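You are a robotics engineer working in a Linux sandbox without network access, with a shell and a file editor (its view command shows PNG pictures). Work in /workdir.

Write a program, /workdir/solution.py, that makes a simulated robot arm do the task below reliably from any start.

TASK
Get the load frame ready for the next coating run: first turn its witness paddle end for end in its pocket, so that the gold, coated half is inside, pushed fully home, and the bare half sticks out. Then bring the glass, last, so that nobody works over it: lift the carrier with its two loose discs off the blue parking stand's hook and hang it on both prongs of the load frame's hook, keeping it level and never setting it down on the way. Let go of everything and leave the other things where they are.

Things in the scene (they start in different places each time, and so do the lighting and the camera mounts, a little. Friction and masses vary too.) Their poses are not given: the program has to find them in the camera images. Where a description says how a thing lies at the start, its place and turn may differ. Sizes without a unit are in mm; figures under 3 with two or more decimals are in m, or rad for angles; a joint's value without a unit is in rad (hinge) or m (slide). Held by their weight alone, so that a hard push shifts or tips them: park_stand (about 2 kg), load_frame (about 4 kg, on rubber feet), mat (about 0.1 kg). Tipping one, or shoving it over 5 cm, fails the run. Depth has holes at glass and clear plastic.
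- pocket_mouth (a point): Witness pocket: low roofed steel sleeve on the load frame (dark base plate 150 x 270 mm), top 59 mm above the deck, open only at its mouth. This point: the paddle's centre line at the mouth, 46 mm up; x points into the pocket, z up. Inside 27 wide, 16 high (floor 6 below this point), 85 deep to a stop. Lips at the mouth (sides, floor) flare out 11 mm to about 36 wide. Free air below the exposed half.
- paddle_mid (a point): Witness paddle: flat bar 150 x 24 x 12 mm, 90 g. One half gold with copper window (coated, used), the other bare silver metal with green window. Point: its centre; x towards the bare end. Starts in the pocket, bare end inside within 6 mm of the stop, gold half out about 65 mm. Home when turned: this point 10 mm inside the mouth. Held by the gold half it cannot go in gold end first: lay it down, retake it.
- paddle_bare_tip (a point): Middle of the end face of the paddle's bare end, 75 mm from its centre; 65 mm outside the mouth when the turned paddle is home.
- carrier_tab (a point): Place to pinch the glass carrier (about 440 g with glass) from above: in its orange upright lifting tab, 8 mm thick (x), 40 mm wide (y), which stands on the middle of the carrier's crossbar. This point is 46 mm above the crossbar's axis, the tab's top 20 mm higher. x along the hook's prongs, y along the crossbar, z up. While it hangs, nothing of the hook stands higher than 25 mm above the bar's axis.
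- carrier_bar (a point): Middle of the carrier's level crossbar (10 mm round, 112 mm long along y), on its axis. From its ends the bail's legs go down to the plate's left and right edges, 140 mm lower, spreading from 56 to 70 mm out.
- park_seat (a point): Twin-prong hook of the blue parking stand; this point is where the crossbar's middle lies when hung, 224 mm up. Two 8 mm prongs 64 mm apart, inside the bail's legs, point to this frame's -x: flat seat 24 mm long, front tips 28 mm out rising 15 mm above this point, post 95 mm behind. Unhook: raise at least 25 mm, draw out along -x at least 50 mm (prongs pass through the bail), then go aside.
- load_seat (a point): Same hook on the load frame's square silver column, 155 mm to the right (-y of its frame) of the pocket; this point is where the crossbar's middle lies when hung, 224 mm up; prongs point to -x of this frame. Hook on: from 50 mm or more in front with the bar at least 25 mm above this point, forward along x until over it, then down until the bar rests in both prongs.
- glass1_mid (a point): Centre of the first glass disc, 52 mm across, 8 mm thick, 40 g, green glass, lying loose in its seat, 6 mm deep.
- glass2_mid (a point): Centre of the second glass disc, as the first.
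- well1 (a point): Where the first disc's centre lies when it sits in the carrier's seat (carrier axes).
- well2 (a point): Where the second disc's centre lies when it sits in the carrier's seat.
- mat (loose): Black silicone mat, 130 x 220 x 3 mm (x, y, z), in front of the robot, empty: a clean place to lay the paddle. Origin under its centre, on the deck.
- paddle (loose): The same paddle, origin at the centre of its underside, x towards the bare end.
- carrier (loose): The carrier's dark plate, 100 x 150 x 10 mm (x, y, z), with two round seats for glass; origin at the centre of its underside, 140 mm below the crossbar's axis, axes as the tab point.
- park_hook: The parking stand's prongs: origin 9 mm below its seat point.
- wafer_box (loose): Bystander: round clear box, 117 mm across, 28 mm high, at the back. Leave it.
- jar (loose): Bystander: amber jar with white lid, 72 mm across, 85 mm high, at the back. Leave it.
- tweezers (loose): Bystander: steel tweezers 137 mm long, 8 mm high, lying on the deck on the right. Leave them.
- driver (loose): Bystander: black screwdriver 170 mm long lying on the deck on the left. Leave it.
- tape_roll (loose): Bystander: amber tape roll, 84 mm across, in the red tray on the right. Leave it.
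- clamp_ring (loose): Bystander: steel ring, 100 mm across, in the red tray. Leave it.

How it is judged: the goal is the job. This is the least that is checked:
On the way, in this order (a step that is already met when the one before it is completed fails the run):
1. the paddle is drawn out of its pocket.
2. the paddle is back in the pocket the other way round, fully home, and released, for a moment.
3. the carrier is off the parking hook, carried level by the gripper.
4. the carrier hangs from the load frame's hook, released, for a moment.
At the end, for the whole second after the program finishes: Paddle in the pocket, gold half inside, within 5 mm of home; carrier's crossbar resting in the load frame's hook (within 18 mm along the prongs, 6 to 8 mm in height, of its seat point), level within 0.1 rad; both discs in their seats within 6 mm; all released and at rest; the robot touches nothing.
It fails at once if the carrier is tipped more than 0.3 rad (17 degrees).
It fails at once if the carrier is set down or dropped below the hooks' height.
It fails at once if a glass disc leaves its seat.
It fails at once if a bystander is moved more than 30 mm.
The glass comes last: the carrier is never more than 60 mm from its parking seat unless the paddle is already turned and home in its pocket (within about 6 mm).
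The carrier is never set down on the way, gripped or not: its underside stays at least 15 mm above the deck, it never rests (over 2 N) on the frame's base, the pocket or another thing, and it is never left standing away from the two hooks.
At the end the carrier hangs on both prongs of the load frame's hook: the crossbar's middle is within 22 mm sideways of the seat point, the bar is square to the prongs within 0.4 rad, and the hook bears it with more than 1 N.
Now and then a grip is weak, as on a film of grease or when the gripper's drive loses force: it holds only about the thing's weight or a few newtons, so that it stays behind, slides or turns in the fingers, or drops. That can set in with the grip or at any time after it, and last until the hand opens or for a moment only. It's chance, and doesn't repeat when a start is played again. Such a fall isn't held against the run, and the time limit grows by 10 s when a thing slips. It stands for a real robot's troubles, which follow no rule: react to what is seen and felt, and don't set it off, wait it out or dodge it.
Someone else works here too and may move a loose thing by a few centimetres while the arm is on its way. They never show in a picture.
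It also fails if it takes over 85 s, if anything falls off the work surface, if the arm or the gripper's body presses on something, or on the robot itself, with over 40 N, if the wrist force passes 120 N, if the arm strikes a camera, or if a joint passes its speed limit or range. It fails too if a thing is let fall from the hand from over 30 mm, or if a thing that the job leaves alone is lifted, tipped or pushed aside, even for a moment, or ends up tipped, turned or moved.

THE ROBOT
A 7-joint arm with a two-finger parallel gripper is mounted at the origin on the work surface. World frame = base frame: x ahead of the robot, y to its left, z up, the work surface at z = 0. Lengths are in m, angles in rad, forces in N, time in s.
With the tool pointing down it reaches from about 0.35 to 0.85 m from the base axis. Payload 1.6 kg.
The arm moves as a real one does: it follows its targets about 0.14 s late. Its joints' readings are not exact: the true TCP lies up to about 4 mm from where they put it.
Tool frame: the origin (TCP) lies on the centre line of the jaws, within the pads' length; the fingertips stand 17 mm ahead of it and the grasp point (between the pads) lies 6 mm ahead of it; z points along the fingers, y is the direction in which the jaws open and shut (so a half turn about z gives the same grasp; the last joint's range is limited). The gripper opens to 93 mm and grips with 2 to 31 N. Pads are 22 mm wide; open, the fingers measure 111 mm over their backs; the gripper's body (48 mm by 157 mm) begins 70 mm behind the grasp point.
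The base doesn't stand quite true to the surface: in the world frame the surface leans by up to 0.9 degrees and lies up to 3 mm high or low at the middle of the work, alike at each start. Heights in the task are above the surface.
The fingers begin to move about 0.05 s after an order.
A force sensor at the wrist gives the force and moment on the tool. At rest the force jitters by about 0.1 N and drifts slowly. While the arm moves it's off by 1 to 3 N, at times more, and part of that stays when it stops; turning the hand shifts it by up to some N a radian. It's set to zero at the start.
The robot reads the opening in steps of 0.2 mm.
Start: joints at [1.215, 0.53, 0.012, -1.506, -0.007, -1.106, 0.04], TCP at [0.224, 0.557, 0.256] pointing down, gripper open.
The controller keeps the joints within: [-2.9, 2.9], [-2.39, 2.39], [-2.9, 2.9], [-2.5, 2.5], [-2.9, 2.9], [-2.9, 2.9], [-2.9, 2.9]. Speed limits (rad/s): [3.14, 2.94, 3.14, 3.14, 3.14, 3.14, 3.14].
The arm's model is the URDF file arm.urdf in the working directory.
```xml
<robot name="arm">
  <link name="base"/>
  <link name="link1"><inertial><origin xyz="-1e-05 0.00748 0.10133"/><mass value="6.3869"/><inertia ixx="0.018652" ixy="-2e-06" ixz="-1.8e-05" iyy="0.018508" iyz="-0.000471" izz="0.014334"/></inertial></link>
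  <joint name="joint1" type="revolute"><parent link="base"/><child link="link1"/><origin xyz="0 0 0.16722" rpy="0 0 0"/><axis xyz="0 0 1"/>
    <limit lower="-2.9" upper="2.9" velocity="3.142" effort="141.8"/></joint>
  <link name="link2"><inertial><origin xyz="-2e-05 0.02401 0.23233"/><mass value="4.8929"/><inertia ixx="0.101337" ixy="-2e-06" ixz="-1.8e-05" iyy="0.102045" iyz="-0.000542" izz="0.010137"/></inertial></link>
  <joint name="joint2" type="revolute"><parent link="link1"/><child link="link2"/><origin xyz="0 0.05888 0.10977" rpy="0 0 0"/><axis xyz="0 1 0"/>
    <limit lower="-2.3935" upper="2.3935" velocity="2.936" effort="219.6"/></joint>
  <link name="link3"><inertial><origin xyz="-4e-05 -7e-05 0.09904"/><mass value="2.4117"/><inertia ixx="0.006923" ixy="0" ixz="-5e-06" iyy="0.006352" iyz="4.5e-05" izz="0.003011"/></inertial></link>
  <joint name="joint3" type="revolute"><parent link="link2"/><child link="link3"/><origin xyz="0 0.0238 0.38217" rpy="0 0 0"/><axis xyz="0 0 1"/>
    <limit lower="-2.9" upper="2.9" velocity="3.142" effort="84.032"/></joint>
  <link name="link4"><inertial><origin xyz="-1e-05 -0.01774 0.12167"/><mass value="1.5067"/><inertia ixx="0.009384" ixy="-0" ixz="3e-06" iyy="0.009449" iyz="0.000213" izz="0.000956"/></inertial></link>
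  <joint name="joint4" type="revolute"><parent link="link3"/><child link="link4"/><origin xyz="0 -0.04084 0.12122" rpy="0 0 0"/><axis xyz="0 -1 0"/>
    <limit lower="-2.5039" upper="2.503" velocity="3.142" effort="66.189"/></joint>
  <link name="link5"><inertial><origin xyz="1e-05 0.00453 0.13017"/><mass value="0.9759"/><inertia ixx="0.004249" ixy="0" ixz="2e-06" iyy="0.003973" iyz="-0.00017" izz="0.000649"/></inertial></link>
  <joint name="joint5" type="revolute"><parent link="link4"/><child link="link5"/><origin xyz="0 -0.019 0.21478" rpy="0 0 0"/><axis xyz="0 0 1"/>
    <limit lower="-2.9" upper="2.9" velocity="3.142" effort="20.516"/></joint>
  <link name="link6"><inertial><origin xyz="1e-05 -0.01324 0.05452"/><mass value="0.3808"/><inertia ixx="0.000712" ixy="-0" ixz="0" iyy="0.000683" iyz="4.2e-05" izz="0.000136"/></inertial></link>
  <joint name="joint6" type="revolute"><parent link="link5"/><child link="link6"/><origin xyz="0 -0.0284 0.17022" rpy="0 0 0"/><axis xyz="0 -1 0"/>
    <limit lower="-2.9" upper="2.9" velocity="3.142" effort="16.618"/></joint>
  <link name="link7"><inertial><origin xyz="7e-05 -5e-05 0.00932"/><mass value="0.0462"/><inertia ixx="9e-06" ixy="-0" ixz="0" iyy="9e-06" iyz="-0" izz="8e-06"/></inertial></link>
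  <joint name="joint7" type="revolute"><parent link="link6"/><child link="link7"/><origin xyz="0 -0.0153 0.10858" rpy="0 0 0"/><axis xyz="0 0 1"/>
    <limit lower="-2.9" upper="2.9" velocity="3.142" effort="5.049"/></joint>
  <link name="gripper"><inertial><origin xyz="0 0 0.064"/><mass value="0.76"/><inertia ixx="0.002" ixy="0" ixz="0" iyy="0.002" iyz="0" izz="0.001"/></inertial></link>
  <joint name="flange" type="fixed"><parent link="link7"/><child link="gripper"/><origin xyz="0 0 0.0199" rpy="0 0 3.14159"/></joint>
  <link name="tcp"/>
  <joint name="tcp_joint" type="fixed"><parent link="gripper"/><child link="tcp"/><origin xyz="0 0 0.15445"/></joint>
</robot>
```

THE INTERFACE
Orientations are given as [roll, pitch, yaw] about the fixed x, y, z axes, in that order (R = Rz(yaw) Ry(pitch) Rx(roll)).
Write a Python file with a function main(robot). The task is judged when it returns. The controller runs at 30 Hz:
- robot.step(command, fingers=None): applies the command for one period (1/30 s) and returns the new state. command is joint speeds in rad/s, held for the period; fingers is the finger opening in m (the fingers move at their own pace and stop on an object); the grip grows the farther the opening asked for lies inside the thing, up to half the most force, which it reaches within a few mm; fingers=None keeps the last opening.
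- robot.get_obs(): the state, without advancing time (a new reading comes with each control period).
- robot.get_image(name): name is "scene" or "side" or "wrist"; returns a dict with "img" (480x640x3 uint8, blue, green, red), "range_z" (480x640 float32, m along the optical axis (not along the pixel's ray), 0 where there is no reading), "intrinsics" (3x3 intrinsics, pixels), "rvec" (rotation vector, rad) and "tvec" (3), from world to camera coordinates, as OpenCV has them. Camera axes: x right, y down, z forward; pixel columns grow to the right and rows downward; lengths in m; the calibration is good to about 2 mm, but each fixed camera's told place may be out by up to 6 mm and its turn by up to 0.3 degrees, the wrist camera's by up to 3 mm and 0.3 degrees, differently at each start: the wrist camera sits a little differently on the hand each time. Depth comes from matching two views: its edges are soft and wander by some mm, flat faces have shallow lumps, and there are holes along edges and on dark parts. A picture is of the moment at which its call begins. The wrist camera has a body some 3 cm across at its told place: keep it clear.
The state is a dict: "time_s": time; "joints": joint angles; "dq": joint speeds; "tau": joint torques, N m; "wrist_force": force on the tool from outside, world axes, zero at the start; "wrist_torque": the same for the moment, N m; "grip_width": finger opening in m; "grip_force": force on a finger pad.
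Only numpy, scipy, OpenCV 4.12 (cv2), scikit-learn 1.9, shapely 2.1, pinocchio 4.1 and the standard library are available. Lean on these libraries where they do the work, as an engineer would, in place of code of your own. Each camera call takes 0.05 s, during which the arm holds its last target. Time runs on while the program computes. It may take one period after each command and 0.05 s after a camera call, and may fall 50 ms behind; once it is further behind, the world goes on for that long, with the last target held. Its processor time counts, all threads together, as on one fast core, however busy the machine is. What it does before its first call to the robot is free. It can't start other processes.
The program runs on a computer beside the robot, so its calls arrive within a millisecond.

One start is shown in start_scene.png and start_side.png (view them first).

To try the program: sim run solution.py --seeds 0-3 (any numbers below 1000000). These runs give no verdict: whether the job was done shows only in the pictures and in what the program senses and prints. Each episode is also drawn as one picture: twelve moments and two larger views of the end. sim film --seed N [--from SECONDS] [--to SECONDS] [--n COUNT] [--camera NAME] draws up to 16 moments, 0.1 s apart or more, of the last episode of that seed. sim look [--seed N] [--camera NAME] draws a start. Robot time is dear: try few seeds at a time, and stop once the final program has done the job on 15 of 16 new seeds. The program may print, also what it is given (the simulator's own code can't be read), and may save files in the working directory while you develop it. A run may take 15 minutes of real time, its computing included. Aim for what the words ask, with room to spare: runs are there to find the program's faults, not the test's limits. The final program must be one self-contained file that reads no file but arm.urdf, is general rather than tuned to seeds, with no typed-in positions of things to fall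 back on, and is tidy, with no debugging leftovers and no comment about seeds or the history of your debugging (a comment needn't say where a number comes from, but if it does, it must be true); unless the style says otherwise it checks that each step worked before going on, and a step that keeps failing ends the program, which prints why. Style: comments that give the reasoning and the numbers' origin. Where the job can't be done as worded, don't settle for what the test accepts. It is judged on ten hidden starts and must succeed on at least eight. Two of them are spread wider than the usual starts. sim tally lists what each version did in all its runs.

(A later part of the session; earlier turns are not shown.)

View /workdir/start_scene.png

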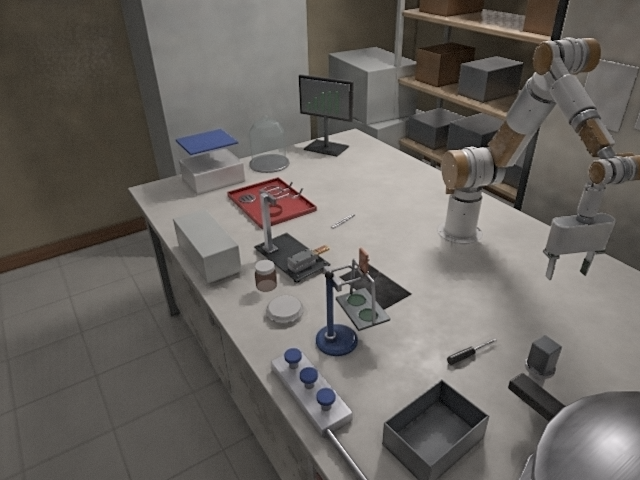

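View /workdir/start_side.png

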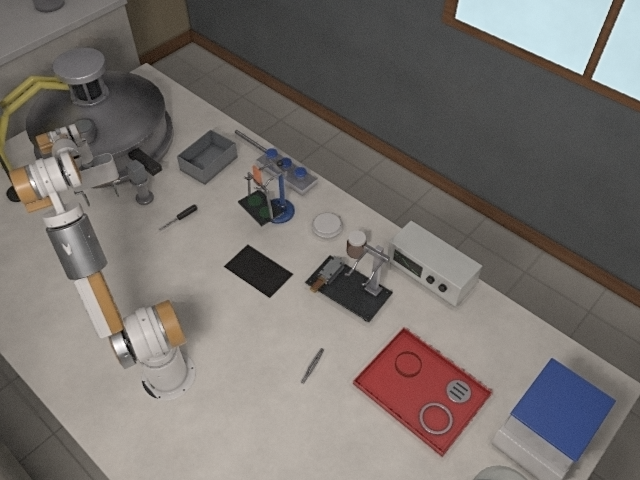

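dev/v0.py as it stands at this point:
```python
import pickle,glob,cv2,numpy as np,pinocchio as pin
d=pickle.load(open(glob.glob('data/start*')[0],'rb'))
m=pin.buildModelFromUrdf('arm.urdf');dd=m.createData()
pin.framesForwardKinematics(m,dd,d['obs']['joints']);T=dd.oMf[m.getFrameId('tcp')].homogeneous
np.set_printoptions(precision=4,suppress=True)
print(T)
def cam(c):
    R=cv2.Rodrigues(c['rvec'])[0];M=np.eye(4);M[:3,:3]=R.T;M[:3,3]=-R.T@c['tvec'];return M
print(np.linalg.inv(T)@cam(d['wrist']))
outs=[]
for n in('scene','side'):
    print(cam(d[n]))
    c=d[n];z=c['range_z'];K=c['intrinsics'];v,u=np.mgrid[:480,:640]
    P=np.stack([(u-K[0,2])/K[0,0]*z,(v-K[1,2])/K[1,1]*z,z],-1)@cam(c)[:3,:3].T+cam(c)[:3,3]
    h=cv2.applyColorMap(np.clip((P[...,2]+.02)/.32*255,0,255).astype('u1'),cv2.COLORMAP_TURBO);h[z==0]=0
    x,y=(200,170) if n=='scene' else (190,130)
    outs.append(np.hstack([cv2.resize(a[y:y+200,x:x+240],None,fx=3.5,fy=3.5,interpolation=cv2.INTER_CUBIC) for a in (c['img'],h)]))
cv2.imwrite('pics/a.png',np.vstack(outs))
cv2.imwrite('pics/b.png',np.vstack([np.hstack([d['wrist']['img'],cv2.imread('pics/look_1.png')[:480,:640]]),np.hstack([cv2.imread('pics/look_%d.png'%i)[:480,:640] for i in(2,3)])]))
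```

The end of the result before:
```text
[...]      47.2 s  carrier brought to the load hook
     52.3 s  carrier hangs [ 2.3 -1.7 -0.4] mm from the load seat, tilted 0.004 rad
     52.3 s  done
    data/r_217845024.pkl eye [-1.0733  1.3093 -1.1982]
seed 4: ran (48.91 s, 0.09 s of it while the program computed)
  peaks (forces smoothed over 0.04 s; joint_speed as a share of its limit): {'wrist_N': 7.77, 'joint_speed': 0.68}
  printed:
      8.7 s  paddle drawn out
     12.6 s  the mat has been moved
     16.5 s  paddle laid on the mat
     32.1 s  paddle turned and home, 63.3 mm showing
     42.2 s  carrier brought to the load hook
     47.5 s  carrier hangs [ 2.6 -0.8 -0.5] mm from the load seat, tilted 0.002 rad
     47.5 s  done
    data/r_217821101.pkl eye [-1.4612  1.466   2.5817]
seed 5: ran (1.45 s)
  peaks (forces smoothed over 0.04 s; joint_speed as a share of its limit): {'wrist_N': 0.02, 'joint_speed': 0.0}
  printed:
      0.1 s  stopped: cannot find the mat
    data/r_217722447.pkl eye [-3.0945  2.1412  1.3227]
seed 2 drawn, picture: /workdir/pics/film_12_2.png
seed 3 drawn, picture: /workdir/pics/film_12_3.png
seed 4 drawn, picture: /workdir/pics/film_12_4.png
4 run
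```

```bash
cd /workdir; python3 - <<'E'
exec(open('dev/L.py').read())
rows=[]
for n in (217722447,217821101,217432834):
    D=load(n);s=D['shots'];vs=[view(x)[0] for x in s[1:3]]
    r=[]
    for v in vs:
        c,h=v.rectify(np.array([0,0,MAT_Z,0]),MAP_X,MAP_Y);m=dark_map(v);m=np.where(np.isnan(m),128,255-255*m).astype('u1')
        r+=[np.nan_to_num(c).astype('u1')[:130,40:240],cv2.cvtColor(m,cv2.COLOR_GRAY2BGR)[:130,40:240]]
    rows.append(cv2.resize(np.hstack(r),None,fx=2.4,fy=2.4,interpolation=cv2.INTER_NEAREST))
    print([x['mat'] for x in s if x['name']=='side'],s[-1]['mat'])
cv2.imwrite('pics/b.png',np.vstack(rows))
D=load(217845024);trace(D,20.4,22.3,1);sheet(D,17,37)
E
```

View /workdir/pics/b.png

View /workdir/pics/a.png

```text
[None] None
[None, array([ 0.518 , -0.024 ,  0.003 ,  1.2892]), array([ 0.503 , -0.08  ,  0.003 ,  1.3492])] [ 0.503  -0.084   0.003   1.3292]
[None, array([ 0.409 ,  0.013 ,  0.003 , -1.5908]), array([ 0.413 , -0.006 ,  0.003 , -1.5508])] [ 0.413  -0.002   0.003  -1.5508]
20.41 [455.2  36.3  38.5] 1.954 lead [ 0.1  0.3 -5.6] F [-0.   0.4 -0.1] M [ 0.011 -0.002  0.003] w 93.0 g 0.0
20.44 [455.1  36.3  36.6] 1.954 lead [ 0.   0.2 -5.6] F [ 0.1  0.4 -0.1] M [ 0.014 -0.005 -0.001] w 93.0 g 0.0
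20.48 [455.   36.3  34.5] 1.954 lead [-0.   0.1 -5.6] F [-0.1  0.2  0.1] M [ 0.01  -0.005  0.011] w 93.0 g 0.0
20.51 [454.9  36.3  32.5] 1.954 lead [-0.1  0.  -5.4] F [0.2 0.7 0.8] M [ 0.009 -0.006  0.004] w 93.0 g 0.0
20.54 [454.8  36.3  30.4] 1.954 lead [-0.1 -0.1 -5.1] F [-0.2 -0.3  0.2] M [ 0.013 -0.009 -0.   ] w 93.0 g 0.0
20.57 [454.7  36.4  28.4] 1.954 lead [-0.2 -0.2 -4.7] F [-0.2  0.3 -0.2] M [ 0.007 -0.002  0.003] w 93.0 g 0.0
20.61 [454.6  36.4  26.5] 1.954 lead [-0.2 -0.2 -4.3] F [ 0.3 -0.3  0.3] M [ 0.008 -0.004  0.002] w 93.0 g 0.0
20.64 [454.5  36.4  24.8] 1.954 lead [-0.2 -0.3 -3.7] F [ 0.2  0.2 -0.3] M [ 0.011 -0.002  0.001] w 93.0 g 0.0
20.68 [454.5  36.4  23.2] 1.954 lead [-0.3 -0.3 -3.2] F [-0.   0.6 -0.1] M [ 0.009 -0.001  0.004] w 93.0 g 0.0
20.71 [454.5  36.4  21.8] 1.954 lead [-0.3 -0.3 -2.6] F [-0.3  0.6 -0.4] M [ 0.01  -0.006 -0.001] w 93.0 g 0.0
20.74 [454.4  36.4  20.6] 1.954 lead [-0.3 -0.4 -2. ] F [ 0.1  0.9 -0.3] M [ 0.009 -0.002  0.005] w 93.0 g 0.0
20.77 [454.5  36.4  19.6] 1.954 lead [-0.3 -0.3 -1.5] F [-0.   0.6 -0.4] M [ 0.005 -0.003  0.007] w 93.0 g 0.0
20.81 [454.5  36.4  18.9] 1.954 lead [-0.3 -0.3 -1. ] F [ 0.1  0.  -0.4] M [ 0.009 -0.006  0.004] w 93.0 g 0.0
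20.84 [454.5  36.4  18.4] 1.954 lead [-0.3 -0.3 -0.5] F [-0.1  0.1 -0.2] M [ 0.012 -0.004 -0.002] w 93.0 g 0.0
20.88 [454.6  36.5  18. ] 1.954 lead [-0.3 -0.2 -0.2] F [ 0.3 -0.1 -0. ] M [ 0.005 -0.005 -0.002] w 93.0 g 0.0
20.91 [454.7  36.5  17.9] 1.954 lead [-0.3 -0.1 -0.1] F [ 0.1  0.1 -0.3] M [ 0.008 -0.007  0.001] w 93.0 g 0.0
20.94 [454.8  36.5  17.9] 1.954 lead [-0.2 -0.  -0.1] F [ 0.3  0.  -0.1] M [ 0.01  -0.01   0.002] w 93.0 g 0.0
20.98 [454.9  36.5  17.9] 1.954 lead [-0.2  0.1 -0.1] F [ 0.3  0.  -0.1] M [ 0.007 -0.008 -0.004] w 93.0 g 0.0
21.01 [454.9  36.5  17.9] 1.954 lead [-0.2  0.1 -0.1] F [ 0.2  0.1 -0.1] M [ 0.009 -0.003 -0.002] w 93.0 g 0.0
21.04 [454.9  36.5  17.9] 1.954 lead [-0.2  0.1 -0.1] F [ 0.3  0.1 -0.3] M [ 0.009 -0.007 -0.004] w 93.0 g 0.0
21.07 [455.   36.5  17.9] 1.954 lead [-0.2  0.2 -0.1] F [ 0.2  0.2 -0.1] M [ 0.009 -0.005  0.001] w 91.9 g 0.0
21.11 [455.   36.5  17.9] 1.954 lead [-0.2  0.2 -0.1] F [ 0.2  0.1 -0.1] M [ 0.008 -0.007  0.003] w 86.4 g 0.0
21.14 [455.   36.5  17.9] 1.954 lead [-0.2  0.2 -0.1] F [ 0.2 -0.  -0. ] M [ 0.01  -0.011  0.   ] w 78.8 g 0.0
21.18 [455.   36.5  17.9] 1.954 lead [-0.2  0.2 -0.1] F [ 0.   0.2 -0.2] M [ 0.01  -0.003  0.001] w 69.9 g 0.0
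21.21 [455.   36.5  17.9] 1.954 lead [-0.1  0.2 -0.1] F [ 0.  -0.2 -0.3] M [ 0.    -0.003 -0.003] w 60.5 g 0.0
21.24 [455.   36.4  17.9] 1.954 lead [-0.1  0.2 -0.1] F [0.4 0.1 0. ] M [ 0.01  -0.002 -0.002] w 50.7 g 0.0
21.27 [455.   36.4  17.9] 1.954 lead [-0.1  0.1 -0.1] F [ 0.1  0.  -0.3] M [ 0.011 -0.005  0.001] w 40.9 g 0.0
21.31 [455.   36.4  17.9] 1.954 lead [-0.1  0.1 -0.1] F [ 0.1  0.  -0. ] M [ 0.004 -0.006  0.004] w 31.0 g 0.0
21.34 [455.   36.3  17.9] 1.954 lead [-0.   0.1 -0.1] F [ 0.4  0.7 -0.5] M [ 0.104 -0.06  -0.004] w 23.9 g 15.5
21.38 [455.   36.3  17.9] 1.954 lead [-0.   0.1 -0.1] F [0.6 0.1 0.4] M [-0.012 -0.126  0.016] w 23.9 g 15.5
21.41 [455.   36.3  17.9] 1.954 lead [-0.   0.1 -0.1] F [ 0.6 -0.   0.1] M [-0.008 -0.124  0.015] w 23.9 g 15.5
21.44 [455.   36.3  17.9] 1.954 lead [-0.   0.1 -0.1] F [0.7 0.  0.4] M [-0.012 -0.132  0.017] w 23.9 g 15.5
21.48 [455.   36.3  17.9] 1.954 lead [-0.   0.1 -0.1] F [ 0.9 -0.   0.3] M [-0.008 -0.126  0.006] w 23.9 g 15.5
21.51 [455.   36.3  17.9] 1.954 lead [-0.   0.1  0. ] F [ 0.8 -0.1  0.3] M [-0.008 -0.127  0.016] w 23.9 g 15.5
21.54 [455.   36.3  17.9] 1.954 lead [-0.   0.1  0.7] F [0.4 0.6 0.1] M [ 0.025 -0.053  0.013] w 23.9 g 11.9
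21.57 [455.   36.3  17.9] 1.954 lead [0.  0.1 2.2] F [ 0.6  0.1 -0.9] M [ 0.024 -0.029  0.013] w 23.9 g 7.5
21.61 [454.8  36.2  18.2] 1.954 lead [ 0.  -0.1  4.5] F [ 0.2  0.1 -1.1] M [-0.035 -0.01  -0.01 ] w 23.9 g 6.7
21.64 [454.3  36.1  18.9] 1.954 lead [-0.  -0.6  7.5] F [ 0.1 -0.2 -1.2] M [-0.047  0.003 -0.017] w 23.9 g 6.5
21.68 [453.7  35.9  20.4] 1.954 lead [-0.1 -1.2 10.8] F [ 0.2  0.2 -1.1] M [-0.041  0.007 -0.02 ] w 23.9 g 6.5
21.71 [453.   35.8  22.8] 1.954 lead [-0.3 -1.9 14. ] F [ 0.3 -0.3 -1.1] M [-0.025 -0.001 -0.026] w 23.9 g 6.5
21.74 [452.5  35.7  26.4] 1.954 lead [-0.4 -2.5 16.7] F [ 0.2 -1.  -0. ] M [-0.228 -0.016 -0.008] w 22.5 g 4.6
21.77 [452.4  35.7  31. ] 1.954 lead [-0.4 -2.5 18.7] F [ 0.7 -0.2 -1.1] M [ 0.024 -0.001  0.005] w 11.2 g 0.0
21.81 [452.5  35.6  36.6] 1.954 lead [-0.3 -2.5 19.7] F [-0.2  0.  -0.3] M [ 0.008 -0.006 -0.004] w 5.5 g 0.0
21.84 [452.8  35.6  42.9] 1.954 lead [-0.1 -2.2 19.7] F [-0.2  0.4 -0.4] M [ 0.004 -0.001  0.004] w 2.8 g 0.0
21.88 [453.7  35.6  49.3] 1.953 lead [ 0.3 -0.1  0.3] F [0.1 0.2 1.4] M [ 0.074 -0.021  0.005] w 1.4 g 0.0
21.91 [456.   35.9  53.9] 1.953 lead [  1.    2.8 -12. ] F [ 0.5 -0.3  1.9] M [-0.001  0.011 -0.004] w 0.6 g 0.0
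21.94 [458.3  36.2  55.1] 1.953 lead [  1.6   5.6 -18.4] F [ 0.5 -0.2  2.7] M [-0.044  0.006  0.006] w 0.5 g 0.0
21.98 [459.3  36.4  52.9] 1.953 lead [  1.8   6.6 -16.3] F [ 0.1 -0.8  1.3] M [-0.072  0.017  0.003] w 0.5 g 0.0
22.01 [458.1  36.3  48.6] 1.954 lead [  1.4   5.5 -11.9] F [ 0.5 -0.7  0.2] M [-0.034  0.011  0.007] w 0.5 g 0.0
22.04 [455.5  36.   43.6] 1.954 lead [ 0.7  3.  -7. ] F [ 0.4 -0.2 -1.2] M [ 0.011 -0.011  0.004] w 0.5 g 0.0
22.07 [452.8  35.7  39.1] 1.954 lead [ 0.   0.3 -2.5] F [ 0.3  0.1 -1.3] M [ 0.035 -0.015 -0.   ] w 0.5 g 0.0
22.11 [450.8  35.5  35.8] 1.954 lead [-0.5 -1.6  0.9] F [-0.7  0.4 -1.3] M [ 0.043 -0.012  0.003] w 0.5 g 0.0
22.14 [449.7  35.3  33.7] 1.954 lead [-0.8 -2.7  2.9] F [-0.2  0.7 -1.4] M [ 0.032 -0.01  -0.002] w 0.5 g 0.0
22.18 [449.5  35.3  32.9] 1.954 lead [-0.8 -2.9  3.7] F [ 0.1  0.3 -0.7] M [ 0.027 -0.005  0.001] w 0.5 g 0.0
22.21 [449.7  35.3  32.9] 1.954 lead [-0.7 -2.7  3.7] F [-0.   0.1 -0.4] M [0.013 0.004 0.004] w 0.5 g 0.0
22.24 [450.1  35.3  33.4] 1.954 lead [-0.6 -2.3  3.2] F [ 0.2  0.3 -0.4] M [0.011 0.002 0.001] w 1.6 g 0.0
22.27 [450.6  35.4  34.1] 1.954 lead [-0.5 -1.9  2.5] F [ 0.2  0.4 -0.1] M [ 0.009 -0.002  0.008] w 7.0 g 0.0
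```

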